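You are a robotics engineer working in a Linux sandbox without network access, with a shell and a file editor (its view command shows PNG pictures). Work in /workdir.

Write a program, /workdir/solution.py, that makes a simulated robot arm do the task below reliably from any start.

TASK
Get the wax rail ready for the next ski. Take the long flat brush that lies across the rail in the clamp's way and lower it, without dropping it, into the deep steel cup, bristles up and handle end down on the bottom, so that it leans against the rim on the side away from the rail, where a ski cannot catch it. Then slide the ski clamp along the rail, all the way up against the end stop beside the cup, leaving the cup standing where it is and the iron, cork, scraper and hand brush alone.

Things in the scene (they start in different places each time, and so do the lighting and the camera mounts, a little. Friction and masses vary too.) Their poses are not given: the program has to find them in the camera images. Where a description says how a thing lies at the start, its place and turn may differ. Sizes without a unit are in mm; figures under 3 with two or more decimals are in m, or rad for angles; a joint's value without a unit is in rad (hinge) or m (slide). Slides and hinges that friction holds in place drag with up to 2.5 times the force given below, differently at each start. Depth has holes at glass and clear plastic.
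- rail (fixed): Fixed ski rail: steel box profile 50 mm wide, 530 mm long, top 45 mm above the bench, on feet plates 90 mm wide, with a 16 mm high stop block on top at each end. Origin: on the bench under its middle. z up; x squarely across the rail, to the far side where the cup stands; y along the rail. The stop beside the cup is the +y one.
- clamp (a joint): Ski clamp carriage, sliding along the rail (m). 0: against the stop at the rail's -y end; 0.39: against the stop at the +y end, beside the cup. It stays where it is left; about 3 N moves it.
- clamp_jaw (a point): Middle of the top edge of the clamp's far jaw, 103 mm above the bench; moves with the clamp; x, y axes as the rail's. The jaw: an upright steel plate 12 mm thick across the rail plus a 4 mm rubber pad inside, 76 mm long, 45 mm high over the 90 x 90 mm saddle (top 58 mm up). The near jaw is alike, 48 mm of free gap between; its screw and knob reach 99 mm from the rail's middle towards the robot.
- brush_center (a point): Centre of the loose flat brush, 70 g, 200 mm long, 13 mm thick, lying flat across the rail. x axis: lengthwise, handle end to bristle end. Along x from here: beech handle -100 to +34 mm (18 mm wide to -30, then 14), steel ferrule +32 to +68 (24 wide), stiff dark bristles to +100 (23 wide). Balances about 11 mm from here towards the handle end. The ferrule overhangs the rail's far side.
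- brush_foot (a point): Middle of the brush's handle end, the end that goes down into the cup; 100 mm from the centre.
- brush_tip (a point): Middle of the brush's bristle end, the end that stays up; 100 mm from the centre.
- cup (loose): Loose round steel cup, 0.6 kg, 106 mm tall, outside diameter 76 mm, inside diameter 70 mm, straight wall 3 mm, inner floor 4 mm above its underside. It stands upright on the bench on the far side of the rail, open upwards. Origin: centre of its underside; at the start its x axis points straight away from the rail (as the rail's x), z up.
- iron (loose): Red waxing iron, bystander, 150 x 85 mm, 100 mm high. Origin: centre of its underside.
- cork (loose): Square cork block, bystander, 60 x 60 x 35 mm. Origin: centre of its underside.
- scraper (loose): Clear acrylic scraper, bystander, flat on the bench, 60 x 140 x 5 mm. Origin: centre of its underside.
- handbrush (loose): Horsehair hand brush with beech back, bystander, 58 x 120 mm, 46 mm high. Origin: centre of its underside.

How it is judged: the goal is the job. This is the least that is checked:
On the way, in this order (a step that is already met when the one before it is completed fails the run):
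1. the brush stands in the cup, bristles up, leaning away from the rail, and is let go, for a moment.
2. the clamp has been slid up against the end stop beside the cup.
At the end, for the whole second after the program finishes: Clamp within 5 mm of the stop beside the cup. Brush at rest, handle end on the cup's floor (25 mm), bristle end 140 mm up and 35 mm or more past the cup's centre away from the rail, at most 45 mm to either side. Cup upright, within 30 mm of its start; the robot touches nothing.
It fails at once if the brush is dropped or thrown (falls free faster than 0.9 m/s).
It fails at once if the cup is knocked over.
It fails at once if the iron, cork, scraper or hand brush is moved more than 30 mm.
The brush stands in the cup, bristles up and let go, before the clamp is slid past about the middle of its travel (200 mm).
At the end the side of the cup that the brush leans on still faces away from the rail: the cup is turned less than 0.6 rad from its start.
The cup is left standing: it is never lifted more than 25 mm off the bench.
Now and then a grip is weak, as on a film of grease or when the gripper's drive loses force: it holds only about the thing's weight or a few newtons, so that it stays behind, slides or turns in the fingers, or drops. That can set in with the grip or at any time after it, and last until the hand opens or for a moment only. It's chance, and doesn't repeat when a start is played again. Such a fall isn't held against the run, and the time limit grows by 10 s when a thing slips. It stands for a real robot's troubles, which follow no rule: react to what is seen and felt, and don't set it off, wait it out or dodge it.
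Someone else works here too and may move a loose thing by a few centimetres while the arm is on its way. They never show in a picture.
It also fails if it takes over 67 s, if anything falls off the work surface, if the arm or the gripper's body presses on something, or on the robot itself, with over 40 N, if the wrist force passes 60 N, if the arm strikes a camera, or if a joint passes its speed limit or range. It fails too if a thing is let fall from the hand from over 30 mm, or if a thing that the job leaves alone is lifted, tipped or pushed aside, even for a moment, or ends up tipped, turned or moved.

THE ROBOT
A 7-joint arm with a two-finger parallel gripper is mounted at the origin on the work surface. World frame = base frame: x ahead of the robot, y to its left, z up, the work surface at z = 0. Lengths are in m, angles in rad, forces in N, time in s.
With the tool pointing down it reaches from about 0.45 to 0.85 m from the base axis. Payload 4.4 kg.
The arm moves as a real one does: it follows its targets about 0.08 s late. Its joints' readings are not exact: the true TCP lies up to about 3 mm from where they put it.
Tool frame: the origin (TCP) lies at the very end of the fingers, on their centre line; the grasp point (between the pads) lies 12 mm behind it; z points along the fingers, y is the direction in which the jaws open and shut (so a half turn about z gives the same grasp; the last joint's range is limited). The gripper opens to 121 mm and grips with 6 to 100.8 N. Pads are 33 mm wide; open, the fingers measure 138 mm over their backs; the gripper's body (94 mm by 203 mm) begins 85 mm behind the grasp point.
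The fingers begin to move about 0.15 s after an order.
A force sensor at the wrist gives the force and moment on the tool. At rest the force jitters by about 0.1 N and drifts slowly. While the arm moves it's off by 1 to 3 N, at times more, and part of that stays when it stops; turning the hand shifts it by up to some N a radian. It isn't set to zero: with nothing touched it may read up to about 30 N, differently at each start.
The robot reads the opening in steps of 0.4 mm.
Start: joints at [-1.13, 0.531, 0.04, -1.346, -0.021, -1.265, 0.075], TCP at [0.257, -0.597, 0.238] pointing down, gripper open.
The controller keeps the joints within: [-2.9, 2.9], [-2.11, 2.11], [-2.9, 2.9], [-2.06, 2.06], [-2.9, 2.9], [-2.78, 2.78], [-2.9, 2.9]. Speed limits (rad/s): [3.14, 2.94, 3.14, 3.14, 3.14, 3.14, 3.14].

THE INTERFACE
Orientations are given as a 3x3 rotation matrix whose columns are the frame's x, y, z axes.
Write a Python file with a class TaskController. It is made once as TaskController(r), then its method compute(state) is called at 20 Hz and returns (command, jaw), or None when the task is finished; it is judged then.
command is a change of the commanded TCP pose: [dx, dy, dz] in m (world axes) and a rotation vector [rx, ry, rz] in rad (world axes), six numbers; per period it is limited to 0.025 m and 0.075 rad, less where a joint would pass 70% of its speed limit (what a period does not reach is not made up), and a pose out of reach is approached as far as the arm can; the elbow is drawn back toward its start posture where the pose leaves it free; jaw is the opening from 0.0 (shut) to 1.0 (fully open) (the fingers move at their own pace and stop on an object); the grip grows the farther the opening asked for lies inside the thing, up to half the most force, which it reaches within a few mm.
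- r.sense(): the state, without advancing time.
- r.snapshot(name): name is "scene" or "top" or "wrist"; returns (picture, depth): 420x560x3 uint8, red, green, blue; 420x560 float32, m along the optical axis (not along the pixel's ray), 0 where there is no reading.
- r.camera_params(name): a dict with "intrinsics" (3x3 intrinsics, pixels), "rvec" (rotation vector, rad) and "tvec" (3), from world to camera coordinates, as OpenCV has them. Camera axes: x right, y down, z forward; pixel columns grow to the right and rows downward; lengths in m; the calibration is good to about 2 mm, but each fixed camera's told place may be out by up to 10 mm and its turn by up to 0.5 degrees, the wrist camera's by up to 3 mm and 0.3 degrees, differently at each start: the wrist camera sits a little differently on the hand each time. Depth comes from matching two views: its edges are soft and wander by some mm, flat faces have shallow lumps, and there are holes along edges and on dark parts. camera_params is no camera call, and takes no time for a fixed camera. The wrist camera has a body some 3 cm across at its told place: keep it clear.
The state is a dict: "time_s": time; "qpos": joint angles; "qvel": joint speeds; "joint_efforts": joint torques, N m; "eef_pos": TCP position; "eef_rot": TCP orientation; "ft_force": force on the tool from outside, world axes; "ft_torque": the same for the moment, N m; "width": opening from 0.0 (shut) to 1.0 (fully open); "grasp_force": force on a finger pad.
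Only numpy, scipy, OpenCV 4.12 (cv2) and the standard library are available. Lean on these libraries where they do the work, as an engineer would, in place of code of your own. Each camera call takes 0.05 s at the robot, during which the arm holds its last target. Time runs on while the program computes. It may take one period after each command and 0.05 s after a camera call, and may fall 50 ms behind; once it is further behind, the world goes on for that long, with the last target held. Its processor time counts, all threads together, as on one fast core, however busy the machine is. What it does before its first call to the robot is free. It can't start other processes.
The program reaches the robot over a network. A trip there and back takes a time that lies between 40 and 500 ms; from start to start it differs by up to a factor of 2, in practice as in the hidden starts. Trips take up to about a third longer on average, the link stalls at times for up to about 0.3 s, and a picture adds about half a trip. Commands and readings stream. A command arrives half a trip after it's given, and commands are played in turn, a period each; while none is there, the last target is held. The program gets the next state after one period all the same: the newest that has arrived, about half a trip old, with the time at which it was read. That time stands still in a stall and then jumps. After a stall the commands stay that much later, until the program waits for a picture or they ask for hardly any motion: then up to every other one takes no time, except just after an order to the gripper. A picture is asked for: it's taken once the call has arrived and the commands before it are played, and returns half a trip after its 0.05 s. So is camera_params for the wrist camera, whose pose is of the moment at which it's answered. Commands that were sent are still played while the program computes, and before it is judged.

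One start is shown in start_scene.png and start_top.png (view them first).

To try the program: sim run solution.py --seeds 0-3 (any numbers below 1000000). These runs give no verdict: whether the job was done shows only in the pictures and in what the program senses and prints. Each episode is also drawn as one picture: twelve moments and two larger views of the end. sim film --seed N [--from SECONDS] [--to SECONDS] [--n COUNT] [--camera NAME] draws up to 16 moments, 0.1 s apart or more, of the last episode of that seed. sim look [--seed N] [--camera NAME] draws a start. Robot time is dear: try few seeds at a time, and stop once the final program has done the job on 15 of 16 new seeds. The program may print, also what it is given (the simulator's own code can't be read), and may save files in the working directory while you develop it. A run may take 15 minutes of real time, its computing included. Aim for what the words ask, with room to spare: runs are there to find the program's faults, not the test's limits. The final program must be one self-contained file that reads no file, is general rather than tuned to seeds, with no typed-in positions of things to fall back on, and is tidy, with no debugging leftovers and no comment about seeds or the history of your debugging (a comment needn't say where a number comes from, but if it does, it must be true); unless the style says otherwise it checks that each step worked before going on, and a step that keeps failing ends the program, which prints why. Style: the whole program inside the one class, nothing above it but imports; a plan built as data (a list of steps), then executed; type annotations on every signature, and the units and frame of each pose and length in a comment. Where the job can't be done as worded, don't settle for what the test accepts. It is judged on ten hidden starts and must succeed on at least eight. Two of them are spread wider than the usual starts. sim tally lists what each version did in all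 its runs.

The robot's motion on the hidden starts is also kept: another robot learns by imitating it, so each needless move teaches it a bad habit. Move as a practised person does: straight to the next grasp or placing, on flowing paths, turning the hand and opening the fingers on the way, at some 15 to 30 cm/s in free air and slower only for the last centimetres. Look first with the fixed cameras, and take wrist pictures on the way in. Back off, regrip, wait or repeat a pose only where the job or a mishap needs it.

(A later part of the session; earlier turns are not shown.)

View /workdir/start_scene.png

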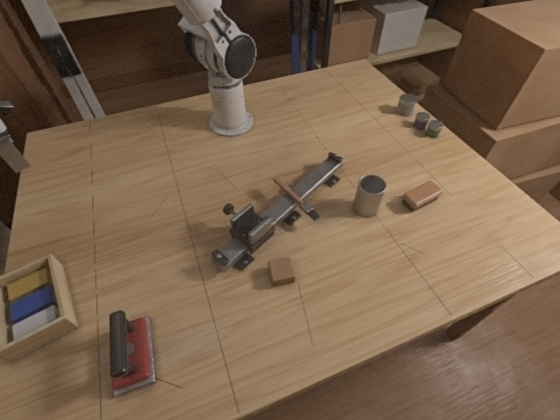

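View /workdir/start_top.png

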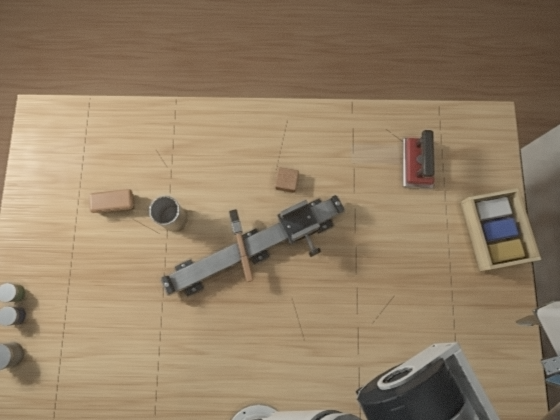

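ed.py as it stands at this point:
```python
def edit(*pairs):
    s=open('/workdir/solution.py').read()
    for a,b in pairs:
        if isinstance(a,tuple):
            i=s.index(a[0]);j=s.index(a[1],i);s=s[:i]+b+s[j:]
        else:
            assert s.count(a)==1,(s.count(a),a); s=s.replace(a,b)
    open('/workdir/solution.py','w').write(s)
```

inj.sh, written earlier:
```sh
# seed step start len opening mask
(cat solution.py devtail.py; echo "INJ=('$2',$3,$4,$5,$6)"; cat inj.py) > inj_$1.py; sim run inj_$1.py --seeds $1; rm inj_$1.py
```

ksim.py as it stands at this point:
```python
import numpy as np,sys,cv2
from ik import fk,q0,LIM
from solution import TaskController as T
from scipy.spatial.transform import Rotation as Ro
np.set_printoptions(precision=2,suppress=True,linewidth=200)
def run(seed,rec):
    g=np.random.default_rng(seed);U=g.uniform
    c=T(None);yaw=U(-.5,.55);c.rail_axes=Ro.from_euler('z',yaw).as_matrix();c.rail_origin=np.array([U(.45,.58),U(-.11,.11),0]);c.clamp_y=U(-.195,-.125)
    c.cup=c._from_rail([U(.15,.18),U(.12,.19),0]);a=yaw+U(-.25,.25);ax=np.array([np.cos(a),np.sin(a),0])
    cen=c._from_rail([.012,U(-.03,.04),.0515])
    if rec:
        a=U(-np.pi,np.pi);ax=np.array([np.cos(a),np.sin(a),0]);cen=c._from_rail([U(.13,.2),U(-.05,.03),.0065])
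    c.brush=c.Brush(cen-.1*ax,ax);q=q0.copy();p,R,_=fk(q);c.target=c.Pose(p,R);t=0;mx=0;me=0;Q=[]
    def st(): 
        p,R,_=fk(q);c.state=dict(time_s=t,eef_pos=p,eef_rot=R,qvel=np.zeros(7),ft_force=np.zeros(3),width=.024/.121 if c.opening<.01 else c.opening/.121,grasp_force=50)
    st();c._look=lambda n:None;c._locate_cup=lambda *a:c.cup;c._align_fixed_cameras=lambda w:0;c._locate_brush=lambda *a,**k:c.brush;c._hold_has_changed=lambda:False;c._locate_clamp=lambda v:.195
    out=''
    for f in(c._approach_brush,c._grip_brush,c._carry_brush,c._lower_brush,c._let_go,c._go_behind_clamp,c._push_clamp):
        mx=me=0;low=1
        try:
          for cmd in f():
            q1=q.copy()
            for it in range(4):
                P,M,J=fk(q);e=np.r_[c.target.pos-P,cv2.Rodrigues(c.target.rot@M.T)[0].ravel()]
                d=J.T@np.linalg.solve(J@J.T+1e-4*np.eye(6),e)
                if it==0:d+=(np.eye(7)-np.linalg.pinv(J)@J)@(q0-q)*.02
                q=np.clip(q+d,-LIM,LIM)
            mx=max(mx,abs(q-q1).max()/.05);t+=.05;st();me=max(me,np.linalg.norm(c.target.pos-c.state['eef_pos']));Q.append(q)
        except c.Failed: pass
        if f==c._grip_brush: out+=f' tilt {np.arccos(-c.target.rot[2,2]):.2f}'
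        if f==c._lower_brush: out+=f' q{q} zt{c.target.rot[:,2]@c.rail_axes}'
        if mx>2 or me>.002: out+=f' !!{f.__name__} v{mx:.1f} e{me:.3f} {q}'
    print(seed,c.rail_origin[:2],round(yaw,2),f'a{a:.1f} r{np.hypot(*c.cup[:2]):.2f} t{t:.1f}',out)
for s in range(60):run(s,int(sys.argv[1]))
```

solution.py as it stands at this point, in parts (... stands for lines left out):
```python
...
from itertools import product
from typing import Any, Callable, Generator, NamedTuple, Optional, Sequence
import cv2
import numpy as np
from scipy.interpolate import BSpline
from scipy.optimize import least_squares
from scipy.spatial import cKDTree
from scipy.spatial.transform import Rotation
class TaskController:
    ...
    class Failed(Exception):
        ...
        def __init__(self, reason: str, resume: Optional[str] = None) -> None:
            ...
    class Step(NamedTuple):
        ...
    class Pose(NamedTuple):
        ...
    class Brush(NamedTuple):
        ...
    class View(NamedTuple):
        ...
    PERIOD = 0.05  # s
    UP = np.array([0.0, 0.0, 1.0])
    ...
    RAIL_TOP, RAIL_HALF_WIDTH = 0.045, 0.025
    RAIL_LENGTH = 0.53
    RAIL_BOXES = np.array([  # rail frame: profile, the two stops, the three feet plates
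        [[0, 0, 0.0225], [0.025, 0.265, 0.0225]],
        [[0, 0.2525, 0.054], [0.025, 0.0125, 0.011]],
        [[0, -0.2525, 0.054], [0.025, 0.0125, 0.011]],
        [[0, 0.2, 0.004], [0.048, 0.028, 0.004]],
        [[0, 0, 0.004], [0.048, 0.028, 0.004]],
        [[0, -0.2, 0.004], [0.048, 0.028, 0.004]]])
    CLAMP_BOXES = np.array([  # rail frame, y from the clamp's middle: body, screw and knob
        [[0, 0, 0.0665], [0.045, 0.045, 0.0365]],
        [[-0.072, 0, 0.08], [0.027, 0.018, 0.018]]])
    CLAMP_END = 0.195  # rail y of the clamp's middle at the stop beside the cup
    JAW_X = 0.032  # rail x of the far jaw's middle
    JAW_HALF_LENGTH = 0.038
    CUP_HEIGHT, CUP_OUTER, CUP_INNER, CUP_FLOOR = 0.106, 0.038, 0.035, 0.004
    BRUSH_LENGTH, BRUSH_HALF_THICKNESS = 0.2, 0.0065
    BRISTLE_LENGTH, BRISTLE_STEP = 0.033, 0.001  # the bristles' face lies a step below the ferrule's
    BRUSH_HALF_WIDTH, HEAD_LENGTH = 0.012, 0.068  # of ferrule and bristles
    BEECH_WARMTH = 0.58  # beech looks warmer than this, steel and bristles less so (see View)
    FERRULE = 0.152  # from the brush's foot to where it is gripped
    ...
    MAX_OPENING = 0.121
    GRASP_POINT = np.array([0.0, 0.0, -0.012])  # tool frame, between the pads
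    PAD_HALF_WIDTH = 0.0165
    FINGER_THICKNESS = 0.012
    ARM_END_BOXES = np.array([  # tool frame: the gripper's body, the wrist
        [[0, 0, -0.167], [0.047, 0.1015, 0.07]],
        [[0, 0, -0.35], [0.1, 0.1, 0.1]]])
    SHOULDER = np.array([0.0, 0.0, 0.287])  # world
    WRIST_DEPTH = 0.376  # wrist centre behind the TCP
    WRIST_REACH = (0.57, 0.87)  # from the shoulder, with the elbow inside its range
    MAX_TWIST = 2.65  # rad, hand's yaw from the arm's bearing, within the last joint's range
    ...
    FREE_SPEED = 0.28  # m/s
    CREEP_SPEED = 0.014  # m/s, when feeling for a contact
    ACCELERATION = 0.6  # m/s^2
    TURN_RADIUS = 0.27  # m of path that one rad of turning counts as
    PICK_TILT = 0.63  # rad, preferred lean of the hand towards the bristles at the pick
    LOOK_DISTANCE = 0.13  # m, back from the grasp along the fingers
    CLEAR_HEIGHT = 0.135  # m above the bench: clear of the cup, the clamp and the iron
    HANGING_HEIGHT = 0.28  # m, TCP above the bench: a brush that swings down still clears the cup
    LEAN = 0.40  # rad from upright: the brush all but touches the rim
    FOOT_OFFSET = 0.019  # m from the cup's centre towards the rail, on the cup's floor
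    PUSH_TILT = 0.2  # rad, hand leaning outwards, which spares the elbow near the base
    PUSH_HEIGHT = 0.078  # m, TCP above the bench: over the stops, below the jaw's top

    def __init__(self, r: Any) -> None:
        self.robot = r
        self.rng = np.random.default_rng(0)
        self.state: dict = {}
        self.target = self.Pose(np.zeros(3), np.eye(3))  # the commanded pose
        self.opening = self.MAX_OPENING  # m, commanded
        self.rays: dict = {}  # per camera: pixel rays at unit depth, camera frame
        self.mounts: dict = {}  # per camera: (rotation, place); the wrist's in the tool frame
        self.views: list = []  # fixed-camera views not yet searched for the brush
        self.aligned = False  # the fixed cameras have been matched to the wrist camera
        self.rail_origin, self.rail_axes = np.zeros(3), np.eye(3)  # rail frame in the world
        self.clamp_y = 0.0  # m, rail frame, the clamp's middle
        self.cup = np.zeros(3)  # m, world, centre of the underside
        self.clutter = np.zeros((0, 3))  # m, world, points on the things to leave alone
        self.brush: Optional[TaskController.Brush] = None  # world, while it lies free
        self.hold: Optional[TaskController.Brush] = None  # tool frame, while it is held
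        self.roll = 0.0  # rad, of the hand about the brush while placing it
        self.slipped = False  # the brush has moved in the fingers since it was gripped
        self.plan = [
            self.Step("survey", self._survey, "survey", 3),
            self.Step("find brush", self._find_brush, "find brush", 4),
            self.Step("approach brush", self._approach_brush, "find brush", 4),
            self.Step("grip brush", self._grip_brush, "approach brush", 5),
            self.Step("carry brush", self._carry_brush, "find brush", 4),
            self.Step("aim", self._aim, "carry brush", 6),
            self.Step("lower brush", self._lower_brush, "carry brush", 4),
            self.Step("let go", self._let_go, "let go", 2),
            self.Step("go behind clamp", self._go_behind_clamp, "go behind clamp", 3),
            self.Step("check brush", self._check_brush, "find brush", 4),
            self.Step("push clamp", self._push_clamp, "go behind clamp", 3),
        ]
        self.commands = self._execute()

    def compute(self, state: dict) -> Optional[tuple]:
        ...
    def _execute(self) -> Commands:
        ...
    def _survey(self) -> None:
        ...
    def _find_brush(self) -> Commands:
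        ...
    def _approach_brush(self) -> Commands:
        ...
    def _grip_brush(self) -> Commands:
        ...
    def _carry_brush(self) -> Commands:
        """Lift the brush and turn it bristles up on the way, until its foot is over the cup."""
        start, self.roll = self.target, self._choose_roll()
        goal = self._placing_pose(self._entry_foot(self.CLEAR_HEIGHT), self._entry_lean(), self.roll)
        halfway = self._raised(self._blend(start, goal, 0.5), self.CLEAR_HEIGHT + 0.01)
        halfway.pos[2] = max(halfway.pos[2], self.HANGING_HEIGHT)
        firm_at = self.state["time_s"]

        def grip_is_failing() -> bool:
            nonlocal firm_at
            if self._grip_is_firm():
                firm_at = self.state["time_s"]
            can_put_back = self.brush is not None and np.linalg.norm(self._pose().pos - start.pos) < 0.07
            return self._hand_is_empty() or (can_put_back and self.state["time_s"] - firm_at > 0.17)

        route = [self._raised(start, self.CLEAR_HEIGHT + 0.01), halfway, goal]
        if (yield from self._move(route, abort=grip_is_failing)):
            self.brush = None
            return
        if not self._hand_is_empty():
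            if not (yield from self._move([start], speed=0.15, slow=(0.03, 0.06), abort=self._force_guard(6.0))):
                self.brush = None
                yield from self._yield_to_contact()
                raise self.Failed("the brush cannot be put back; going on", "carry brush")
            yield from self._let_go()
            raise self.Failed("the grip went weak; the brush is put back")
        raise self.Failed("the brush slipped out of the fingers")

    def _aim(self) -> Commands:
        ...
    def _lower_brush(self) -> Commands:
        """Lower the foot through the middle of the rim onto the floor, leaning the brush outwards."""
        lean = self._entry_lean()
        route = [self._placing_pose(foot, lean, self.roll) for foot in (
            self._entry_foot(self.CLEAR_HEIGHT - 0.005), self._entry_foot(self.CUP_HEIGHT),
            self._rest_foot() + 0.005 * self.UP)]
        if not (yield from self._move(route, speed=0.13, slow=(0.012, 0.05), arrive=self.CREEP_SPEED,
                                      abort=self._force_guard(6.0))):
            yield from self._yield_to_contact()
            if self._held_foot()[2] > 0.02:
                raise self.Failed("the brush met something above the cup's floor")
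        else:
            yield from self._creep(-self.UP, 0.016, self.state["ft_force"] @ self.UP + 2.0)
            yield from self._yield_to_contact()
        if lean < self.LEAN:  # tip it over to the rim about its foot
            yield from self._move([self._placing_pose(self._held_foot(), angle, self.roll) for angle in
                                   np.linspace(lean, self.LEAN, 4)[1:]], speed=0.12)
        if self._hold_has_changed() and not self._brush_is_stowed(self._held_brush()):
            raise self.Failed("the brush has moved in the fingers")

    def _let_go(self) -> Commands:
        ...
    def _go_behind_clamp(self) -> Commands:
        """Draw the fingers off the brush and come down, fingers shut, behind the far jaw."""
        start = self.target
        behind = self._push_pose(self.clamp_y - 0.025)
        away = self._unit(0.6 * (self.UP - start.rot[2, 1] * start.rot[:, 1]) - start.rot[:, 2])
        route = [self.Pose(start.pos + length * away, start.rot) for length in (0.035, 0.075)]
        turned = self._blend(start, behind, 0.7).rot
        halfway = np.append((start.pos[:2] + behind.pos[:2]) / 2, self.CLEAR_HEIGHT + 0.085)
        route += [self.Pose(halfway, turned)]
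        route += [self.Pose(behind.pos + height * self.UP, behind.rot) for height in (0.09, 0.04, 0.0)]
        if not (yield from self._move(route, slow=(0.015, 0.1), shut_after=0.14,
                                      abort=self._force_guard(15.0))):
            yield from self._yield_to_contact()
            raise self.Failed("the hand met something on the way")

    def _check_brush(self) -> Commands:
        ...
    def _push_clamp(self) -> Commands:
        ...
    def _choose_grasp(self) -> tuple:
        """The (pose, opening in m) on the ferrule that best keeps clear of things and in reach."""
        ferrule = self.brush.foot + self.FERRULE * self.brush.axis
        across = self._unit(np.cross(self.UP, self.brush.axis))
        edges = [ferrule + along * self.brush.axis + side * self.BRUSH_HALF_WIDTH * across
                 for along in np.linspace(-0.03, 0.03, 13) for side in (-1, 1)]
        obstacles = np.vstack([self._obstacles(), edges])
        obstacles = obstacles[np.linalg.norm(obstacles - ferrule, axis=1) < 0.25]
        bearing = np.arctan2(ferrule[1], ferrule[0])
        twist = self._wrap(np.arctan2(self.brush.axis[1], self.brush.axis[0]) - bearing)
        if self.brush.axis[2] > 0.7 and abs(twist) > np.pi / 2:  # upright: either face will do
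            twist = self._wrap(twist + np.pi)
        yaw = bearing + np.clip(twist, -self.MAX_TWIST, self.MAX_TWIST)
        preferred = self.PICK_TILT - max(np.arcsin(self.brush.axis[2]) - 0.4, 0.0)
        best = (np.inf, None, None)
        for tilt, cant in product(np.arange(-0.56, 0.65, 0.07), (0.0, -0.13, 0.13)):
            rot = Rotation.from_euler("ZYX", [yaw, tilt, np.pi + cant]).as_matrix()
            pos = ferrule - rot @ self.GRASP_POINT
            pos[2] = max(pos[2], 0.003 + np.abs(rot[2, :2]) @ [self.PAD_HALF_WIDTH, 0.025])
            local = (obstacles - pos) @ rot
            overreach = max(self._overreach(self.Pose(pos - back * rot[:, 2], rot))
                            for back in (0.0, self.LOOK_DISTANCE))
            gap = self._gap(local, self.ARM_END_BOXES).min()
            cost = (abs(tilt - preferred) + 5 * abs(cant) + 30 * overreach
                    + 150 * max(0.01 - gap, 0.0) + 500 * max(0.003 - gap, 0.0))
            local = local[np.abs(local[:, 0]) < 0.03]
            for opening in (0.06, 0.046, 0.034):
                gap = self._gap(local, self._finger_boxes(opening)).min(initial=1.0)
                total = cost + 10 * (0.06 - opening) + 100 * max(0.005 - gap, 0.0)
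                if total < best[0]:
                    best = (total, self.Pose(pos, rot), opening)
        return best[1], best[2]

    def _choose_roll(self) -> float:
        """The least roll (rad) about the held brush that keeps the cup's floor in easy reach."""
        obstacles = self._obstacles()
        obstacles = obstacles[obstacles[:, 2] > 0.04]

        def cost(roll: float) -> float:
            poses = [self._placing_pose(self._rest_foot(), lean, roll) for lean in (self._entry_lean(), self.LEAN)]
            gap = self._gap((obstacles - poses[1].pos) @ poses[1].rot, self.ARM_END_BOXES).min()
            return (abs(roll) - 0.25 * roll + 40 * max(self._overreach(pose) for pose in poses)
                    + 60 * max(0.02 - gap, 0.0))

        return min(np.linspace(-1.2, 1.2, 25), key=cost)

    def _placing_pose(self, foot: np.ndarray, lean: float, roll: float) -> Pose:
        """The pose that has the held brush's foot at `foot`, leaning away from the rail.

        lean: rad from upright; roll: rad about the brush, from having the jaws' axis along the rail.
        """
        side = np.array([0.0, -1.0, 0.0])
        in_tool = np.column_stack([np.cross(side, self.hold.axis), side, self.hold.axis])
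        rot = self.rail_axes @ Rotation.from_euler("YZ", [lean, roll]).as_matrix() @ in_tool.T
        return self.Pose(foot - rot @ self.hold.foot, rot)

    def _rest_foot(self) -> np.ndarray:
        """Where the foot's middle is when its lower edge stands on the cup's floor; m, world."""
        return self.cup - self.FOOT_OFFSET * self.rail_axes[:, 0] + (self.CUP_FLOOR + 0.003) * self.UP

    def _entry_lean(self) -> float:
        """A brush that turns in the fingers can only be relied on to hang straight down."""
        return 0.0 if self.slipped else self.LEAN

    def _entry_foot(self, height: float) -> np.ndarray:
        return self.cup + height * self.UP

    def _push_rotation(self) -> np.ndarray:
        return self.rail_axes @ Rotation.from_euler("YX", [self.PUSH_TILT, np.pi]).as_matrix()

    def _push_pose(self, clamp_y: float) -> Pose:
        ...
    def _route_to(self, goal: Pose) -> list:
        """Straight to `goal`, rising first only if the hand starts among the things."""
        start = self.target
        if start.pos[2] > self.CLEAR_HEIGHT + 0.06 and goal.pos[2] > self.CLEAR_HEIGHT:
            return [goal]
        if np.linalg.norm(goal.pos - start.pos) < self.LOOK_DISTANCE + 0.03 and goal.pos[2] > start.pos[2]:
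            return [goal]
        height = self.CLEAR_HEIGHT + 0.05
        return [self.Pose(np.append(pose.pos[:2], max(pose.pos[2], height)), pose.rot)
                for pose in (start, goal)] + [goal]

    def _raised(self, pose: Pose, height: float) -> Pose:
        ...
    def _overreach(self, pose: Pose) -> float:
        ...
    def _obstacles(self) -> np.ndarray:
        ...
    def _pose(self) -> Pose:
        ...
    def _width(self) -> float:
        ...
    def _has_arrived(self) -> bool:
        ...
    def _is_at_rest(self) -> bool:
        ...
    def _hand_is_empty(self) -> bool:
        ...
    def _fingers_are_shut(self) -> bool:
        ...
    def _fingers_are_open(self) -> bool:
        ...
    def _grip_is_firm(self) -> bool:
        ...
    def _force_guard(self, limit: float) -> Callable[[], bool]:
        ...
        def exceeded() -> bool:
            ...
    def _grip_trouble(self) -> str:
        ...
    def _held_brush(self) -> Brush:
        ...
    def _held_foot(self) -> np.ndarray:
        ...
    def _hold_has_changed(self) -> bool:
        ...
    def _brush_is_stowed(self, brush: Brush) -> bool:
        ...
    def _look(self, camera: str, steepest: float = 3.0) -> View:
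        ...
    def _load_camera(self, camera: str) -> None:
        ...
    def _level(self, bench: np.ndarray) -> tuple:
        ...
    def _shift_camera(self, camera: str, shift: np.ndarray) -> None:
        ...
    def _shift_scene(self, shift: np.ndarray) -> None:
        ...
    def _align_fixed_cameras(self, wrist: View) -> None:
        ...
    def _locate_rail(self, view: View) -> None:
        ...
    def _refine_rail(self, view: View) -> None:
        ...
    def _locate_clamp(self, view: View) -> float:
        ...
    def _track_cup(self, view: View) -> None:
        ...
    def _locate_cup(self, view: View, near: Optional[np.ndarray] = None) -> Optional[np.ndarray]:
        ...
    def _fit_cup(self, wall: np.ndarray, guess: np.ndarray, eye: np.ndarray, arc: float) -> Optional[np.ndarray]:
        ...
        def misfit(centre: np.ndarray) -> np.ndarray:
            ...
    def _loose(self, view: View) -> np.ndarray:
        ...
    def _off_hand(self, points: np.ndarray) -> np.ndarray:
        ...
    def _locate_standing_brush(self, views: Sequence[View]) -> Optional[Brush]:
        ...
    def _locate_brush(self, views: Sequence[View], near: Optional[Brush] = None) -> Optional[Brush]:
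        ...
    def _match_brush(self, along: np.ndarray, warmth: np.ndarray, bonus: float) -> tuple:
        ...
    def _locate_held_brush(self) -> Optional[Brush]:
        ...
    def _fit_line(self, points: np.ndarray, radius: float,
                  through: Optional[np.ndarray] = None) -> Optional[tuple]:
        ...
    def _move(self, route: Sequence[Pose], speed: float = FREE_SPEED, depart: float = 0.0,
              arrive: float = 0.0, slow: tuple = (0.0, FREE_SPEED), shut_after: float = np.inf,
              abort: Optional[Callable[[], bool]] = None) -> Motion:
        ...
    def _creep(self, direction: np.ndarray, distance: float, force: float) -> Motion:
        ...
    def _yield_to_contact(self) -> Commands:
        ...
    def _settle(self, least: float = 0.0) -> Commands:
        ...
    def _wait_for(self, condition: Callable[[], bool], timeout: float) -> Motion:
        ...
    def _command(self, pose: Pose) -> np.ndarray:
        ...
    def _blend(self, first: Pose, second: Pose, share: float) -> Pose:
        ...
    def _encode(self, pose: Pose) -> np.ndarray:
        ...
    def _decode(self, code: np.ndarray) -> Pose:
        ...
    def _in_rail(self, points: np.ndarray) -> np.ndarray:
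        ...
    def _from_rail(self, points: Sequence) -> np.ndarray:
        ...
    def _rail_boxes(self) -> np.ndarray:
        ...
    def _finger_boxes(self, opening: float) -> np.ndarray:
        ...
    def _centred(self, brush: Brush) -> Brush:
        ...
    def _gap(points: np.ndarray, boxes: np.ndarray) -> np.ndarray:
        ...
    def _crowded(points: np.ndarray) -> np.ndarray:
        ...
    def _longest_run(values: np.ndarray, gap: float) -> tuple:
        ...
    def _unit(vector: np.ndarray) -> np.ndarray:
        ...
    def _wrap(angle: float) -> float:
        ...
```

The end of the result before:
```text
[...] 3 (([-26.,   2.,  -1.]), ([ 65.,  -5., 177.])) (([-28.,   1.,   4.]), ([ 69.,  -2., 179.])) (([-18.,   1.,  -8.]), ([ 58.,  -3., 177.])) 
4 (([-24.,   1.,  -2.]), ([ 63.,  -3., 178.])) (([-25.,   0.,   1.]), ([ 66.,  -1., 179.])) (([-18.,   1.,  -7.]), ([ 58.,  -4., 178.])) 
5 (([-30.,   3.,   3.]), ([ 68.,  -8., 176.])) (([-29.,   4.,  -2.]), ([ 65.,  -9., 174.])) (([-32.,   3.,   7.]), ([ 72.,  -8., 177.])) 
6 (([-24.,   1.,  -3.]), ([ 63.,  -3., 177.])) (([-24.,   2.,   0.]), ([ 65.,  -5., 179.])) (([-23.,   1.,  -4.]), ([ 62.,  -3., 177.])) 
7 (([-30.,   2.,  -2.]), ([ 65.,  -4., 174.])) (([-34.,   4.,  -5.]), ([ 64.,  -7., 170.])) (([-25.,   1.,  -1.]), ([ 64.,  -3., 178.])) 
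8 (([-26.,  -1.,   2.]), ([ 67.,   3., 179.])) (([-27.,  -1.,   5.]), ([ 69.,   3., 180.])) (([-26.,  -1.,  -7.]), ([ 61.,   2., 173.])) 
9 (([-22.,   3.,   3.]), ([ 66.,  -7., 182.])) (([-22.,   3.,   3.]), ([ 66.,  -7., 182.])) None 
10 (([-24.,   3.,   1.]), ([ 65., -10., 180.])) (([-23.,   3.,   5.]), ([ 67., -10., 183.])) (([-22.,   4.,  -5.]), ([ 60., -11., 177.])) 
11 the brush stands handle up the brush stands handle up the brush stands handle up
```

```bash
cd /workdir; bash inj.sh 13 "carry brush" 12 110 0.0236 1; bash inj.sh 14 "carry brush" 1 22 0.0236 0
cat > inj2.py <<'E'

_Dev=TaskController
class TaskController(_Dev):
    """first placing leans the wrong way"""
    bad=True
    def _entry_lean(s): return 0.02 if s.bad else super()._entry_lean()
    def _lower_brush(s):
        if s.bad:
            lean=-0.15
            yield from s._move([s._placing_pose(s.cup+s.rail_axes@[.0,0,.10],0,s.roll),s._placing_pose(s.cup+s.rail_axes@[.012,-.005,.008],lean,s.roll)],speed=.1)
            s.bad=False
        else: yield from super()._lower_brush()
E
cat solution.py devtail.py inj2.py > inj_lean.py; sim run inj_lean.py --seeds 15
```

```text
seed 13: ran (21.65 s, 0.14 s of it while the program computed)
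  peaks (forces smoothed over 0.04 s; joint_speed as a share of its limit): {'wrist_N': 19.13, 'joint_speed': 0.51}
  printed:
      [0.3] survey F0.0 rail [ 0.479 -0.062] yaw -0.07 clamp -0.183 cup [175.9 139.1   0. ]
      [0.3] find brush F0.0 c [16.  24.  49.2] ax [0.971 0.24  0.   ] cup [175.9 139.1   0. ] al False o [ 0.479 -0.062]
      [3.5] approach brush F2.3 c [20.1 20.5 51.1] ax [0.97  0.243 0.   ] cup [175.3 136.2   0. ] al True o [ 0.485 -0.06 ]
      [5.1] grip brush F1.8 w 0.0236 gf 50 Brush(foot=array([-0.139,  0.   ,  0.05 ]), axis=array([ 0.913,  0.   , -0.408]))
      [7.2] carry brush F3.0 
         held [-0.2  0.  -1.3] -0.001
      [7.7] aim F1.2 roll 0.8 cup [174.9 136.    0. ] q [-0.6  0.5  0.4 -1.7  0.9 -0.8 -1.3]
         held [-0.8  0.  -2.4] 0.008
      [9.7] lower brush F5.1 foot [155.2 134.6   8.2] meas [155.3 135.2   7.8] f [-0.086  0.275  2.86 ]
      [11.2] let go F4.8 
    11.2 s, let go: the fingers do not open
      [12.2] let go F0.4 
      [15.0] go behind clamp F3.8 
         stowed True [-23.   1.  -2.] [ 63.  -2. 179.] cup [175.4 137.2   0. ]
      [15.6] check brush F1.7 
      [20.3] push clamp F19.7 clamp 0.1990 maxy 0.1444
    20.3 s, done: brush in the cup, clamp at the stop.
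seed 13 drawn, picture: /workdir/pics/film_22_13.png
1 run
seed 14: ran (19.56 s, 0.13 s of it while the program computed)
  peaks (forces smoothed over 0.04 s; joint_speed as a share of its limit): {'wrist_N': 22.87, 'joint_speed': 0.46}
  printed:
      [0.2] survey F0.0 rail [ 0.507 -0.067] yaw 0.12 clamp -0.145 cup [165.5 173.1   0. ]
      [0.2] find brush F0.0 c [11.5 33.3 49.5] ax [ 1.    -0.012  0.   ] cup [165.5 173.1   0. ] al False o [ 0.507 -0.067]
      [3.4] approach brush F2.9 c [13.5 34.1 50.9] ax [ 1.    -0.029  0.   ] cup [164.8 169.9   0. ] al True o [ 0.511 -0.068]
      [5.0] grip brush F1.9 w 0.0236 gf 50 Brush(foot=array([-0.146, -0.   ,  0.03 ]), axis=array([ 0.961,  0.   , -0.276]))
      [5.9] carry brush F4.3 
    5.9 s, carry brush: the brush cannot be put back; going on
      [7.8] carry brush F3.0 
         held [-0.   0.  -2.6] -0.0
      [8.1] aim F0.0 roll 0.9 cup [164.8 169.8   0. ] q [-0.6  0.6  0.5 -1.6  1.  -1.  -1.6]
         held [-0.2  0.  -2.8] 0.002
      [10.1] lower brush F4.8 foot [145.4 169.6   6.7] meas [145.6 170.    6.5] f [-0.177 -0.531  3.944]
      [10.4] let go F3.3 
      [13.3] go behind clamp F2.1 
         stowed True [-24.   0.   1.] [ 66.  -1. 180.] cup [164.9 169.1   0. ]
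      [13.5] check brush F0.0 
      [18.2] push clamp F23.0 clamp 0.1943 maxy 0.1461
    18.2 s, done: brush in the cup, clamp at the stop.
seed 14 drawn, picture: /workdir/pics/film_23_14.png
1 run
seed 15: stopped at 22.07 s: the arm or the gripper's body pressed on something with over 40 N (22.07 s, 0.19 s of it while the program computed)
  peaks (forces smoothed over 0.04 s; joint_speed as a share of its limit): {'wrist_N': 47.65, 'joint_speed': 0.73}
  printed:
      [0.2] survey F0.0 rail [0.532 0.001] yaw 0.23 clamp -0.153 cup [177.1 172.2   0. ]
      [0.2] find brush F0.0 c [ 6.4 26.4 48.9] ax [ 0.999 -0.042  0.   ] cup [177.1 172.2   0. ] al False o [0.532 0.001]
      [3.8] approach brush F1.8 c [11.3 23.6 51.2] ax [ 1.    -0.024  0.   ] cup [176.3 167.7   0. ] al True o [0.53  0.012]
      [5.5] grip brush F1.6 w 0.0240 gf 50 Brush(foot=array([-0.129,  0.   ,  0.069]), axis=array([ 0.847,  0.   , -0.531]))
      [7.9] carry brush F2.6 
         held [-1.3  0.  -3.1] 0.009
      [8.6] aim F1.6 roll 1.1 cup [176.7 169.2   0. ] q [-0.5  0.5  0.5 -1.6  0.9 -1.  -1.8]
      [10.0] lower brush F2.0 foot [188.7 164.2   8. ] meas [186.6 165.3  32.9] f [0.839 0.079 0.219]
      [10.6] let go F1.9 
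      [13.6] go behind clamp F2.4 
         stowed False [20. 15. -4.] [-51. -37. 176.] cup [176.  169.4   0. ]
      [14.3] check brush F1.4 
    14.3 s, check brush: the brush does not lean in the cup as it should
         stowed False [20. 15. -4.] [-51. -37. 176.] cup [176.  169.4   0. ]
      [14.3] find brush F0.0 c [160.8 158.4  86.2] ax [-0.354 -0.257  0.899] cup [176.  169.4   0. ] al True o [0.53  0.012]
      [16.6] approach brush F5.9 c [156.5 154.7  97.2] ax [-0.437 -0.243  0.866] cup [176.  169.2   0. ] al True o [0.53  0.012]
      [18.2] grip brush F3.0 w 0.0240 gf 50 Brush(foot=array([0.076, 0.   , 0.12 ]), axis=array([-0.5  ,  0.   , -0.866]))
      [20.8] carry brush F5.4 
      [22.0] aim F2.9 roll -1.2 cup [176.  169.2   0. ] q [-0.1  1.2  2.  -0.3 -1.2 -2.5  1.4]
seed 15 drawn, picture: /workdir/pics/film_24_15.png
1 run
```

```bash
cd /workdir; export OMP_NUM_THREADS=1 OPENBLAS_NUM_THREADS=1; python3 - <<'E'
from ed import edit
edit(
(("        if self.brush.axis[2] > 0.7 and abs(twist)","        yaw = bearing + np.clip"),""),
(("    def _choose_roll","    def _placing_pose"),'''    def _choose_placing(self) -> tuple:
        """(lean, roll) in rad for placing: the most lean and least roll that the arm reaches freely."""
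        obstacles = self._obstacles()
        obstacles = obstacles[(obstacles[:, 2] > 0.04) & (np.linalg.norm(obstacles - self.cup, axis=1) < 0.45)]
        best = (self.WORST_PLACING, None)
        for lean, roll in sorted(product(self.LEANS, np.linspace(-2.5, 2.5, 51)), key=self._placing_effort):
            cost = self._placing_effort((lean, roll))
            if cost >= best[0]:
                break
            poses = [self._placing_pose(self._rest_foot(lean), angle, roll)
                     for angle in (self._entry_lean(lean), lean)]
            pos, rot = poses[1]
            twist = abs(self._encode(poses[1])[5] - np.arctan2(pos[1], pos[0]))
            cost += (40 * max(self._overreach(pose) for pose in poses) + 20 * max(twist - self.MAX_TWIST, 0.0)
                     + 8 * max(poses[0].rot[2, 2] + 0.25, 0.0))  # the hand should not point level or up
            if cost < best[0]:
                cost += 60 * max(0.02 - self._gap((obstacles - pos) @ rot, self.ARM_END_BOXES).min(), 0.0)
            if cost < best[0]:
                best = (cost, (lean, roll))
        if best[1] is None:
            raise self.Failed("the cup cannot be reached with the brush held this way", "carry brush")
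        return best[1]

    def _placing_effort(self, placing: tuple) -> float:
        """Cost of a (lean, roll); a positive roll leaves the hand on the clamp's side of the cup."""
        lean, roll = placing
        return 8 * (self.LEANS[0] - lean) + abs(roll) - 0.25 * roll

'''),
(("    def _rest_foot","    def _entry_foot"),'''    def _rest_foot(self, lean: float) -> np.ndarray:
        """The foot's place (m, world) on the cup's floor from which `lean` all but meets the rim."""
        outwards = self.RIM_OFFSET - (self.CUP_HEIGHT - self.CUP_FLOOR) * np.tan(lean)
        return self.cup + outwards * self.rail_axes[:, 0] + (self.CUP_FLOOR + 0.003) * self.UP

    def _entry_lean(self, lean: float) -> float:
        """A brush that turns in the fingers can only be relied on to hang straight down."""
        return 0.0 if self.slipped else lean

'''),
(("    LEAN = 0.40","    PUSH_TILT"),'''    LEANS = (0.4, 0.31, 0.23)  # rad from upright at which the brush may be let go, best first
    RIM_OFFSET = 0.024  # m from the cup's axis to the brush's at the rim, on letting go
    WORST_PLACING = 5.0  # highest cost of a placing pose that is still tried
'''),
("        self.roll = 0.0  # rad, of the hand about the brush while placing it\n","        self.lean, self.roll = 0.0, 0.0  # rad, for placing: see _placing_pose\n"),
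('''        start, self.roll = self.target, self._choose_roll()
        goal = self._placing_pose(self._entry_foot(self.CLEAR_HEIGHT), self._entry_lean(), self.roll)''',
'''        start = self.target
        self.lean, self.roll = self._choose_placing()
        goal = self._placing_pose(self._entry_foot(self.CLEAR_HEIGHT), self._entry_lean(self.lean), self.roll)'''),
("        lean = self._entry_lean()\n","        lean = self._entry_lean(self.lean)\n"),
("self._rest_foot() + 0.005","self._rest_foot(self.lean) + 0.005"),
("if lean < self.LEAN:","if lean < self.lean:"),
("np.linspace(lean, self.LEAN, 4)","np.linspace(lean, self.lean, 4)"),
('''            if not (yield from self._move([start], speed=0.15, slow=(0.03, 0.06), abort=self._force_guard(6.0))):''',
'''            yield from self._settle(0.3)
            if not (yield from self._move([start], speed=0.12, slow=(0.03, 0.05), abort=self._force_guard(7.0))):'''),
)
s=open('ksim.py').read()
s=s.replace("        if f==c._grip_brush: out+=","        if f==c._grip_brush and rec==2:\n            ph=U(-.7,.9);ax=np.array([np.sin(ph),0,-np.cos(ph)]);c.hold=c.Brush(c.GRASP_POINT-.152*ax,ax);c.slipped=True;out+=f' phi{ph:.1f}'\n        if f==c._carry_brush: out+=f' lean{c.lean} roll{c.roll:.1f}'\n        if f==c._grip_brush: out+=").replace("    if rec:","    if rec==1:").replace("except c.Failed: pass","except c.Failed as e: out+='' if 'clamp' in str(e) else ' !!'+str(e)").replace("mx>2 or me>.002","mx>2.8 or me>.003")
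open('ksim.py','w').write(s)
E
for m in 0 1 2; do (python3 ksim.py $m > k$m.txt &) ; done; sleep 75; grep -c . k?.txt; grep -h '!!' k0.txt | cut -c1-260;  awk '{for(i=1;i<=NF;i++) if($i~/^lean/) print $i}' k0.txt | sort | uniq -c; echo;  grep -h '!!' k1.txt| cut -c1-300; echo; cut -c1-260 k2.txt | head -40
```

```text
k0.txt:0
k1.txt:0
k2.txt:0


Traceback (most recent call last):
  File "/workdir/ksim.py", line 37, in <module>
    for s in range(60):run(s,int(sys.argv[1]))
                       ~~~^^^^^^^^^^^^^^^^^^^^
  File "/workdir/ksim.py", line 21, in run
    for cmd in f():
               ~^^
  File "/workdir/solution.py", line 216, in _approach_brush
    self._refine_rail(wrist)
    ~~~~~~~~~~~~~~~~~^^^^^^^
  File "/workdir/solution.py", line 664, in _refine_rail
    x, y, z = self._in_rail(view.points).T
                            ^^^^^^^^^^^
AttributeError: 'NoneType' object has no attribute 'points'
Traceback (most recent call last):
  File "/workdir/ksim.py", line 37, in <module>
    for s in range(60):run(s,int(sys.argv[1]))
                       ~~~^^^^^^^^^^^^^^^^^^^^
  File "/workdir/ksim.py", line 21, in run
    for cmd in f():
               ~^^
  File "/workdir/solution.py", line 216, in _approach_brush
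    self._refine_rail(wrist)
    ~~~~~~~~~~~~~~~~~^^^^^^^
  File "/workdir/solution.py", line 664, in _refine_rail
    x, y, z = self._in_rail(view.points).T
                            ^^^^^^^^^^^
AttributeError: 'NoneType' object has no attribute 'points'
Traceback (most recent call last):
  File "/workdir/ksim.py", line 37, in <module>
    for s in range(60):run(s,int(sys.argv[1]))
                       ~~~^^^^^^^^^^^^^^^^^^^^
  File "/workdir/ksim.py", line 21, in run
    for cmd in f():
               ~^^
  File "/workdir/solution.py", line 216, in _approach_brush
    self._refine_rail(wrist)
    ~~~~~~~~~~~~~~~~~^^^^^^^
  File "/workdir/solution.py", line 664, in _refine_rail
    x, y, z = self._in_rail(view.points).T
                            ^^^^^^^^^^^
AttributeError: 'NoneType' object has no attribute 'points'
```

```bash
cd /workdir; export OMP_NUM_THREADS=1 OPENBLAS_NUM_THREADS=1; sed -i 's/c._look=lambda n:None;/c._look=lambda n:None;c._refine_rail=lambda v:0;/' ksim.py
cat > kall.sh <<'E'
for m in 0 1 2; do python3 ksim.py $m > k$m.txt & done; wait; grep -c . k?.txt; grep -h '!!' k0.txt | cut -c1-260;  awk '{for(i=1;i<=NF;i++) if($i~/^lean/) print $i}' k0.txt | sort | uniq -c; echo;  grep -h '!!' k1.txt| cut -c1-300; echo; cut -c1-260 k2.txt | head -40
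E
bash kall.sh
```

```text
k0.txt:60
k1.txt:60
k2.txt:60
46 [ 0.46 -0.05] 0.45 a0.5 r0.58 t17.5  tilt 0.35 lean0.4 roll0.8 q[-0.91  0.8   1.09 -1.93  0.44 -0.67 -1.43] zt[ 0.47  0.67 -0.57] !!_push_clamp v0.4 e0.004 [-0.08  0.33  0.53 -1.99 -0.19 -1.08  0.09]
     60 lean0.4

4 [0.52 0.1 ] 0.49 a2.3 r0.67 t21.5  tilt 0.28 lean0.4 roll-1.0 q[ 0.73  1.13  0.38 -1.92 -1.85 -1.93  2.61] zt[ 0.59 -0.81  0.05] !!_go_behind_clamp v2.4 e0.045 [-0.38  0.78  0.58 -1.4  -0.5  -1.29 -0.21]
11 [0.51 0.02] -0.37 a2.8 r0.74 t21.6  tilt 0.14 lean0.4 roll-0.2 q[ 0.14  0.77  0.55 -2.   -1.82 -1.25  2.46] zt[ 0.84 -0.2  -0.51] !!_go_behind_clamp v2.3 e0.016 [-0.76  0.54  0.49 -1.86 -0.27 -1.03  0.23]
13 [0.56 0.07] 0.41 a2.6 r0.70 t20.2  !!_approach_brush v0.7 e0.044 [ 0.11  0.54  0.58 -1.93 -1.07 -0.86 -1.21] tilt 0.49 lean0.4 roll0.6 q[-0.53  0.66  1.05 -1.95  0.12 -0.32 -0.72] zt[ 0.49  0.5  -0.72]
20 [ 0.51 -0.08] -0.21 a1.2 r0.69 t19.6  tilt 0.28 lean0.4 roll-0.7 q[ 0.3   1.06  0.26 -1.95 -1.87 -1.71  2.68] zt[ 0.78 -0.62 -0.03] !!_go_behind_clamp v2.4 e0.046 [-0.74  0.65  0.41 -1.63 -0.31 -1.13 -0.01]
21 [0.53 0.05] 0.32 a2.9 r0.69 t20.7  !!_approach_brush v0.7 e0.003 [-0.35  0.44  0.89 -2.02 -0.8  -0.8  -1.76] tilt 0.28 lean0.4 roll0.8 q[-0.81  0.93  1.32 -2.01  0.11 -0.25 -0.94] zt[ 0.51  0.69 -0.52]
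31 [0.46 0.04] 0.45 a3.0 r0.60 t22.1  tilt 0.19 lean0.4 roll-1.1 !!_carry_brush v1.6 e0.026 [ 0.73  0.77  0.34 -2.02 -1.58 -1.75  2.41] q[ 0.73  1.03  0.36 -2.03 -1.61 -1.8   2.67] zt[ 0.46 -0.89 -0.07] !!_go_behind_clamp v2.4 e0.055 [-0.42  0.67  0.44 -1.6  -0.4  -1.14 -0.28]
32 [ 0.52 -0.03] -0.33 a2.1 r0.75 t20.2  !!_approach_brush v0.6 e0.020 [-0.14  0.49  0.6  -2.01 -1.   -0.96 -0.97] tilt 0.49 lean0.4 roll0.0 q[ 0.45  0.66 -0.24 -1.85 -1.25 -0.25  1.8 ] zt[ 0.63  0.   -0.78]
34 [ 0.56 -0.06] -0.5 a0.1 r0.79 t18.9  tilt 0.56 lean0.4 roll0.0 q[ 0.73  1.38 -0.54 -1.65  1.14  1.2   0.1 ] zt[0.99 0.   0.16] !!_go_behind_clamp v3.5 e0.000 [-0.18  0.79 -0.46 -1.5   0.34 -1.14 -0.23]
35 [0.51 0.1 ] -0.15 a2.0 r0.71 t20.6  tilt 0.35 lean0.4 roll-0.5 q[ 0.47  1.09  0.37 -1.94 -1.93 -1.83  2.72] zt[ 0.89 -0.45 -0.01] !!_go_behind_clamp v2.3 e0.054 [-0.46  0.56  0.46 -1.81 -0.25 -1.04  0.26]
39 [ 0.52 -0.08] 0.03 a2.8 r0.69 t22.1  tilt 0.28 lean0.4 roll-0.8 q[ 0.36  1.09  0.37 -1.97 -1.91 -1.83  2.64] zt[ 0.72 -0.69 -0.01] !!_go_behind_clamp v2.6 e0.061 [-0.69  0.74  0.44 -1.46 -0.38 -1.22 -0.17]
40 [0.54 0.1 ] 0.27 a0.6 r0.73 t19.9  tilt 0.14 lean0.4 roll-0.5 q[ 0.49  0.77  0.45 -2.02 -1.86 -1.23  2.4 ] zt[ 0.75 -0.47 -0.47] !!_go_behind_clamp v2.4 e0.016 [-0.48  0.76  0.61 -1.45 -0.47 -1.27 -0.05]
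44 [ 0.48 -0.02] -0.37 a1.1 r0.70 t19.2  tilt 0.00 lean0.4 roll-0.4 q[ 0.34  0.85  0.31 -1.96 -1.71 -1.37  2.57] zt[ 0.85 -0.39 -0.36] !!_go_behind_clamp v2.3 e0.008 [-0.69  0.51  0.42 -1.89 -0.22 -1.    0.22]
46 [ 0.46 -0.05] 0.45 a0.1 r0.58 t18.8  tilt 0.35 lean0.4 roll0.8 q[-0.93  0.79  1.08 -1.93  0.45 -0.69 -1.45] zt[ 0.47  0.67 -0.57] !!_push_clamp v0.4 e0.004 [-0.08  0.33  0.53 -1.99 -0.19 -1.08  0.09]
54 [ 0.52 -0.09] -0.27 a2.7 r0.70 t21.6  tilt 0.21 lean0.4 roll-0.6 q[ 0.22  1.01  0.36 -1.97 -1.89 -1.68  2.64] zt[ 0.82 -0.55 -0.12] !!_go_behind_clamp v2.4 e0.042 [-0.77  0.65  0.44 -1.64 -0.31 -1.13  0.04]

0 [ 0.49 -0.1 ] 0.17 a0.2 r0.64 t19.0  phi0.2 tilt 0.63 lean0.4 roll0.0 q[-0.05  0.78  0.52 -1.24 -0.31 -1.44  0.29] zt[-0.23 -0.   -0.97]
1 [ 0.57 -0.08] 0.04 a0.2 r0.73 t18.4  phi0.2 tilt 0.35 lean0.4 roll0.0 q[-0.03  0.99  0.5  -0.78 -0.36 -1.66  0.28] zt[-0.22 -0.   -0.98]
2 [0.49 0.07] -0.23 a-0.4 r0.72 t21.8  phi-0.3 tilt 0.63 lean0.4 roll2.5 q[-0.04  0.98  0.92 -0.96 -0.67 -1.71 -1.63] zt[-0.19 -0.15 -0.97]
3 [0.48 0.07] -0.41 a-0.4 r0.70 t18.7  phi0.5 tilt 0.63 lean0.4 roll0.0 q[ 0.03  0.68  0.37 -1.4  -0.32 -1.06  0.89] zt[ 0.08 -0.   -1.  ]
4 [0.52 0.1 ] 0.49 a0.6 r0.67 t19.7  phi0.7 tilt 0.56 lean0.4 roll1.0 q[-0.27  0.83  0.97 -1.42 -0.09 -1.14 -0.84] zt[ 0.02  0.54 -0.84]
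5 [0.56 0.  ] 0.35 a0.3 r0.68 t20.1  phi-0.6 tilt 0.42 lean0.4 roll1.5 q[ 0.34  1.09  0.65 -0.91 -0.96 -1.96 -1.14] zt[-0.35 -0.58 -0.73]
6 [ 0.49 -0.03] 0.07 a0.2 r0.68 t18.9  phi0.4 tilt 0.63 lean0.4 roll-0.1 q[ 0.04  0.71  0.43 -1.34 -0.33 -1.18  0.54] zt[-0.01 -0.04 -1.  ]
7 [0.57 0.06] 0.16 a-0.1 r0.74 t19.4  phi0.6 tilt 0.42 lean0.4 roll-0.1 q[ 0.27  0.73  0.31 -1.33 -0.38 -0.99  0.62] zt[ 0.17 -0.05 -0.98]
8 [ 0.58 -0.04] -0.16 a-0.2 r0.78 t21.2  phi-0.5 tilt 0.42 lean0.4 roll2.5 q[-0.06  0.98  0.78 -0.97 -0.88 -1.58 -1.81] zt[ 0.04 -0.3  -0.95]
9 [0.49 0.02] 0.41 a0.6 r0.63 t19.7  phi-0.7 tilt 0.49 lean0.4 roll1.3 q[ 0.45  1.11  0.68 -0.92 -0.9  -2.08 -0.88] zt[-0.46 -0.59 -0.67]
10 [0.48 0.07] 0.5 a0.6 r0.62 t19.3  phi-0.0 tilt 0.28 lean0.4 roll0.0 q[ 0.22  0.9   0.63 -1.08 -0.39 -1.71  0.28] zt[-0.41 -0.   -0.91]
11 [0.51 0.02] -0.37 a-0.6 r0.74 t19.5  phi0.8 tilt 0.63 lean0.4 roll-0.2 q[ 0.12  0.68  0.41 -1.56 -0.84 -0.93  1.48] zt[ 0.39 -0.14 -0.91]
12 [ 0.57 -0.07] -0.24 a-0.2 r0.76 t18.9  phi0.7 tilt 0.42 lean0.4 roll-0.3 q[ 0.19  0.77  0.02 -1.33 -0.43 -0.89  0.95] zt[ 0.3  -0.2  -0.93]
13 [0.56 0.07] 0.41 a0.5 r0.70 t19.7  phi0.8 tilt 0.42 lean0.4 roll1.0 q[-0.33  0.85  0.98 -1.42 -0.07 -1.08 -0.83] zt[ 0.06  0.58 -0.81]
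14 [0.5  0.04] 0.37 a0.5 r0.65 t18.9  phi0.0 tilt 0.35 lean0.4 roll0.0 q[ 0.18  0.91  0.61 -1.03 -0.37 -1.67  0.32] zt[-0.35 -0.   -0.94]
15 [ 0.56 -0.03] 0.23 a0.3 r0.70 t18.9  phi0.0 tilt 0.35 lean0.31 roll0.0 q[ 0.04  0.96  0.54 -0.86 -0.38 -1.68  0.21] zt[-0.28 -0.   -0.96]
16 [ 0.51 -0.09] 0.1 a0.3 r0.66 t19.6  phi-0.6 tilt 0.35 lean0.4 roll1.5 q[ 0.12  1.07  0.62 -0.94 -0.91 -1.94 -1.11] zt[-0.35 -0.59 -0.73]
17 [0.47 0.01] 0.39 a0.4 r0.60 t19.3  phi0.5 tilt 0.28 lean0.4 roll1.2 q[-0.32  0.8   0.92 -1.43 -0.15 -1.34 -0.97] zt[-0.19  0.43 -0.88]
18 [ 0.54 -0.05] -0.08 a-0.0 r0.74 t18.6  phi0.1 tilt 0.49 lean0.23 roll0.0 q[-0.02  0.94  0.46 -0.85 -0.3  -1.57  0.4 ] zt[-0.17 -0.   -0.99]
19 [ 0.57 -0.05] -0.06 a0.1 r0.75 t21.1  phi-0.2 tilt 0.42 lean0.31 roll2.5 q[-0.12  0.99  0.9  -0.92 -0.73 -1.68 -1.91] zt[-0.15 -0.12 -0.98]
20 [ 0.51 -0.08] -0.21 a-0.4 r0.69 t18.4  phi0.4 tilt 0.28 lean0.4 roll0.0 q[-0.16  0.72  0.37 -1.31 -0.27 -1.15  0.45] zt[ 0.01 -0.   -1.  ]
21 [0.53 0.05] 0.32 a0.3 r0.69 t19.8  phi0.8 tilt 0.49 lean0.4 roll1.1 q[-0.44  0.88  1.03 -1.46 -0.   -1.04 -0.92] zt[ 0.05  0.66 -0.75]
22 [ 0.48 -0.09] -0.12 a0.1 r0.67 t19.8  phi-0.6 tilt 0.49 lean0.4 roll1.7 q[ 0.11  1.06  0.65 -0.91 -0.85 -1.94 -1.1 ] zt[-0.25 -0.57 -0.78]
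23 [ 0.53 -0.08] 0.23 a0.1 r0.67 t19.2  phi0.4 tilt 0.49 lean0.4 roll0.6 q[-0.26  0.73  0.69 -1.38 -0.21 -1.18 -0.4 ] zt[-0.02  0.24 -0.97]
24 [0.5  0.02] -0.15 a0.0 r0.71 t18.9  phi0.5 tilt 0.63 lean0.4 roll0.0 q[ 0.05  0.7   0.37 -1.37 -0.32 -1.05  0.63] zt[ 0.09 -0.   -1.  ]
25 [ 0.45 -0.06] -0.33 a-0.1 r0.64 t19.5  phi-0.5 tilt 0.28 lean0.4 roll1.6 q[-0.06  1.04  0.67 -0.91 -0.69 -1.96 -0.92] zt[-0.33 -0.48 -0.81]
26 [ 0.48 -0.1 ] 0.02 a0.1 r0.66 t18.4  phi0.2 tilt 0.63 lean0.4 roll0.0 q[-0.1   0.81  0.48 -1.17 -0.29 -1.44  0.33] zt[-0.21 -0.   -0.98]
27 [ 0.49 -0.08] 0.23 a-0.0 r0.64 t19.6  phi-0.2 tilt 0.63 lean0.4 roll1.1 q[ 0.06  1.02  0.72 -0.91 -0.62 -1.93 -0.75] zt[-0.47 -0.2  -0.86]
28 [0.57 0.06] 0.39 a0.6 r0.70 t19.4  phi0.2 tilt 0.28 lean0.4 roll0.0 q[ 0.17  0.92  0.59 -0.96 -0.41 -1.61  0.26] zt[-0.25 -0.   -0.97]
29 [0.52 0.  ] -0.45 a-0.5 r0.71 t19.2  phi-0.7 tilt 0.28 lean0.4 roll-1.2 q[-0.39  1.1   0.4  -0.77  0.44 -1.7   1.62] zt[-0.51  0.57 -0.64]
30 [ 0.51 -0.09] -0.25 a-0.3 r0.72 t18.3  phi-0.1 tilt 0.56 lean0.23 roll0.0 q[-0.09  1.    0.45 -0.74 -0.25 -1.72  0.46] zt[-0.29 -0.   -0.96]
31 [0.46 0.04] 0.45 a0.2 r0.60 t19.3  phi0.9 tilt 0.63 lean0.4 roll1.2 q[-0.54  0.88  1.05 -1.54  0.06 -1.17 -1.17] zt[ 0.    0.71 -0.7 ]
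32 [ 0.52 -0.03] -0.33 a-0.1 r0.75 t19.1  phi0.6 tilt 0.49 lean0.4 roll0.0 q[ 0.09  0.72  0.21 -1.35 -0.33 -0.91  0.74] zt[ 0.23 -0.   -0.97]
33 [0.52 0.09] -0.03 a0.1 r0.73 t21.4  phi-0.4 tilt 0.35 lean0.4 roll2.4 q[ 0.09  0.99  0.87 -0.96 -0.79 -1.71 -1.65] zt[-0.11 -0.25 -0.96]
34 [ 0.56 -0.06] -0.5 a-0.3 r0.79 t18.3  phi0.1 tilt 0.42 lean0.23 roll0.1 q[-0.1   0.99  0.39 -0.72 -0.26 -1.54  0.55] zt[-0.1   0.01 -1.  ]
35 [0.51 0.1 ] -0.15 a-0.2 r0.71 t18.8  phi0.6 tilt 0.28 lean0.4 roll-0.3 q[ 0.19  0.7   0.39 -1.42 -0.56 -1.08  1.17] zt[ 0.17 -0.17 -0.97]
36 [0.5  0.09] -0.31 a-0.3 r0.73 t20.0  phi-0.3 tilt 0.28 lean0.4 roll-1.5 q[-0.02  1.04  0.27 -0.71  0.23 -1.65  2.01] zt[-0.39  0.3  -0.87]
37 [ 0.54 -0.09] 0.24 a0.5 r0.66 t19.2  phi-0.4 tilt 0.56 lean0.4 roll1.4 q[ 0.1   1.04  0.69 -0.92 -0.8  -1.92 -1.09] zt[-0.42 -0.39 -0.82]
38 [0.48 0.05] 0.01 a0.2 r0.68 t18.7  phi0.0 tilt 0.49 lean0.4 roll0.0 q[ 0.06  1.02  0.55 -0.76 -0.3  -1.81  0.44] zt[-0.39 -0.   -0.92]
39 [ 0.52 -0.08] 0.03 a-0.1 r0.69 t19.1  phi0.8 tilt 0.49 lean0.4 roll1.1 q[-0.65  0.85  0.93 -1.43  0.06 -1.05 -0.95] zt[ 0.03  0.64 -0.77]
```

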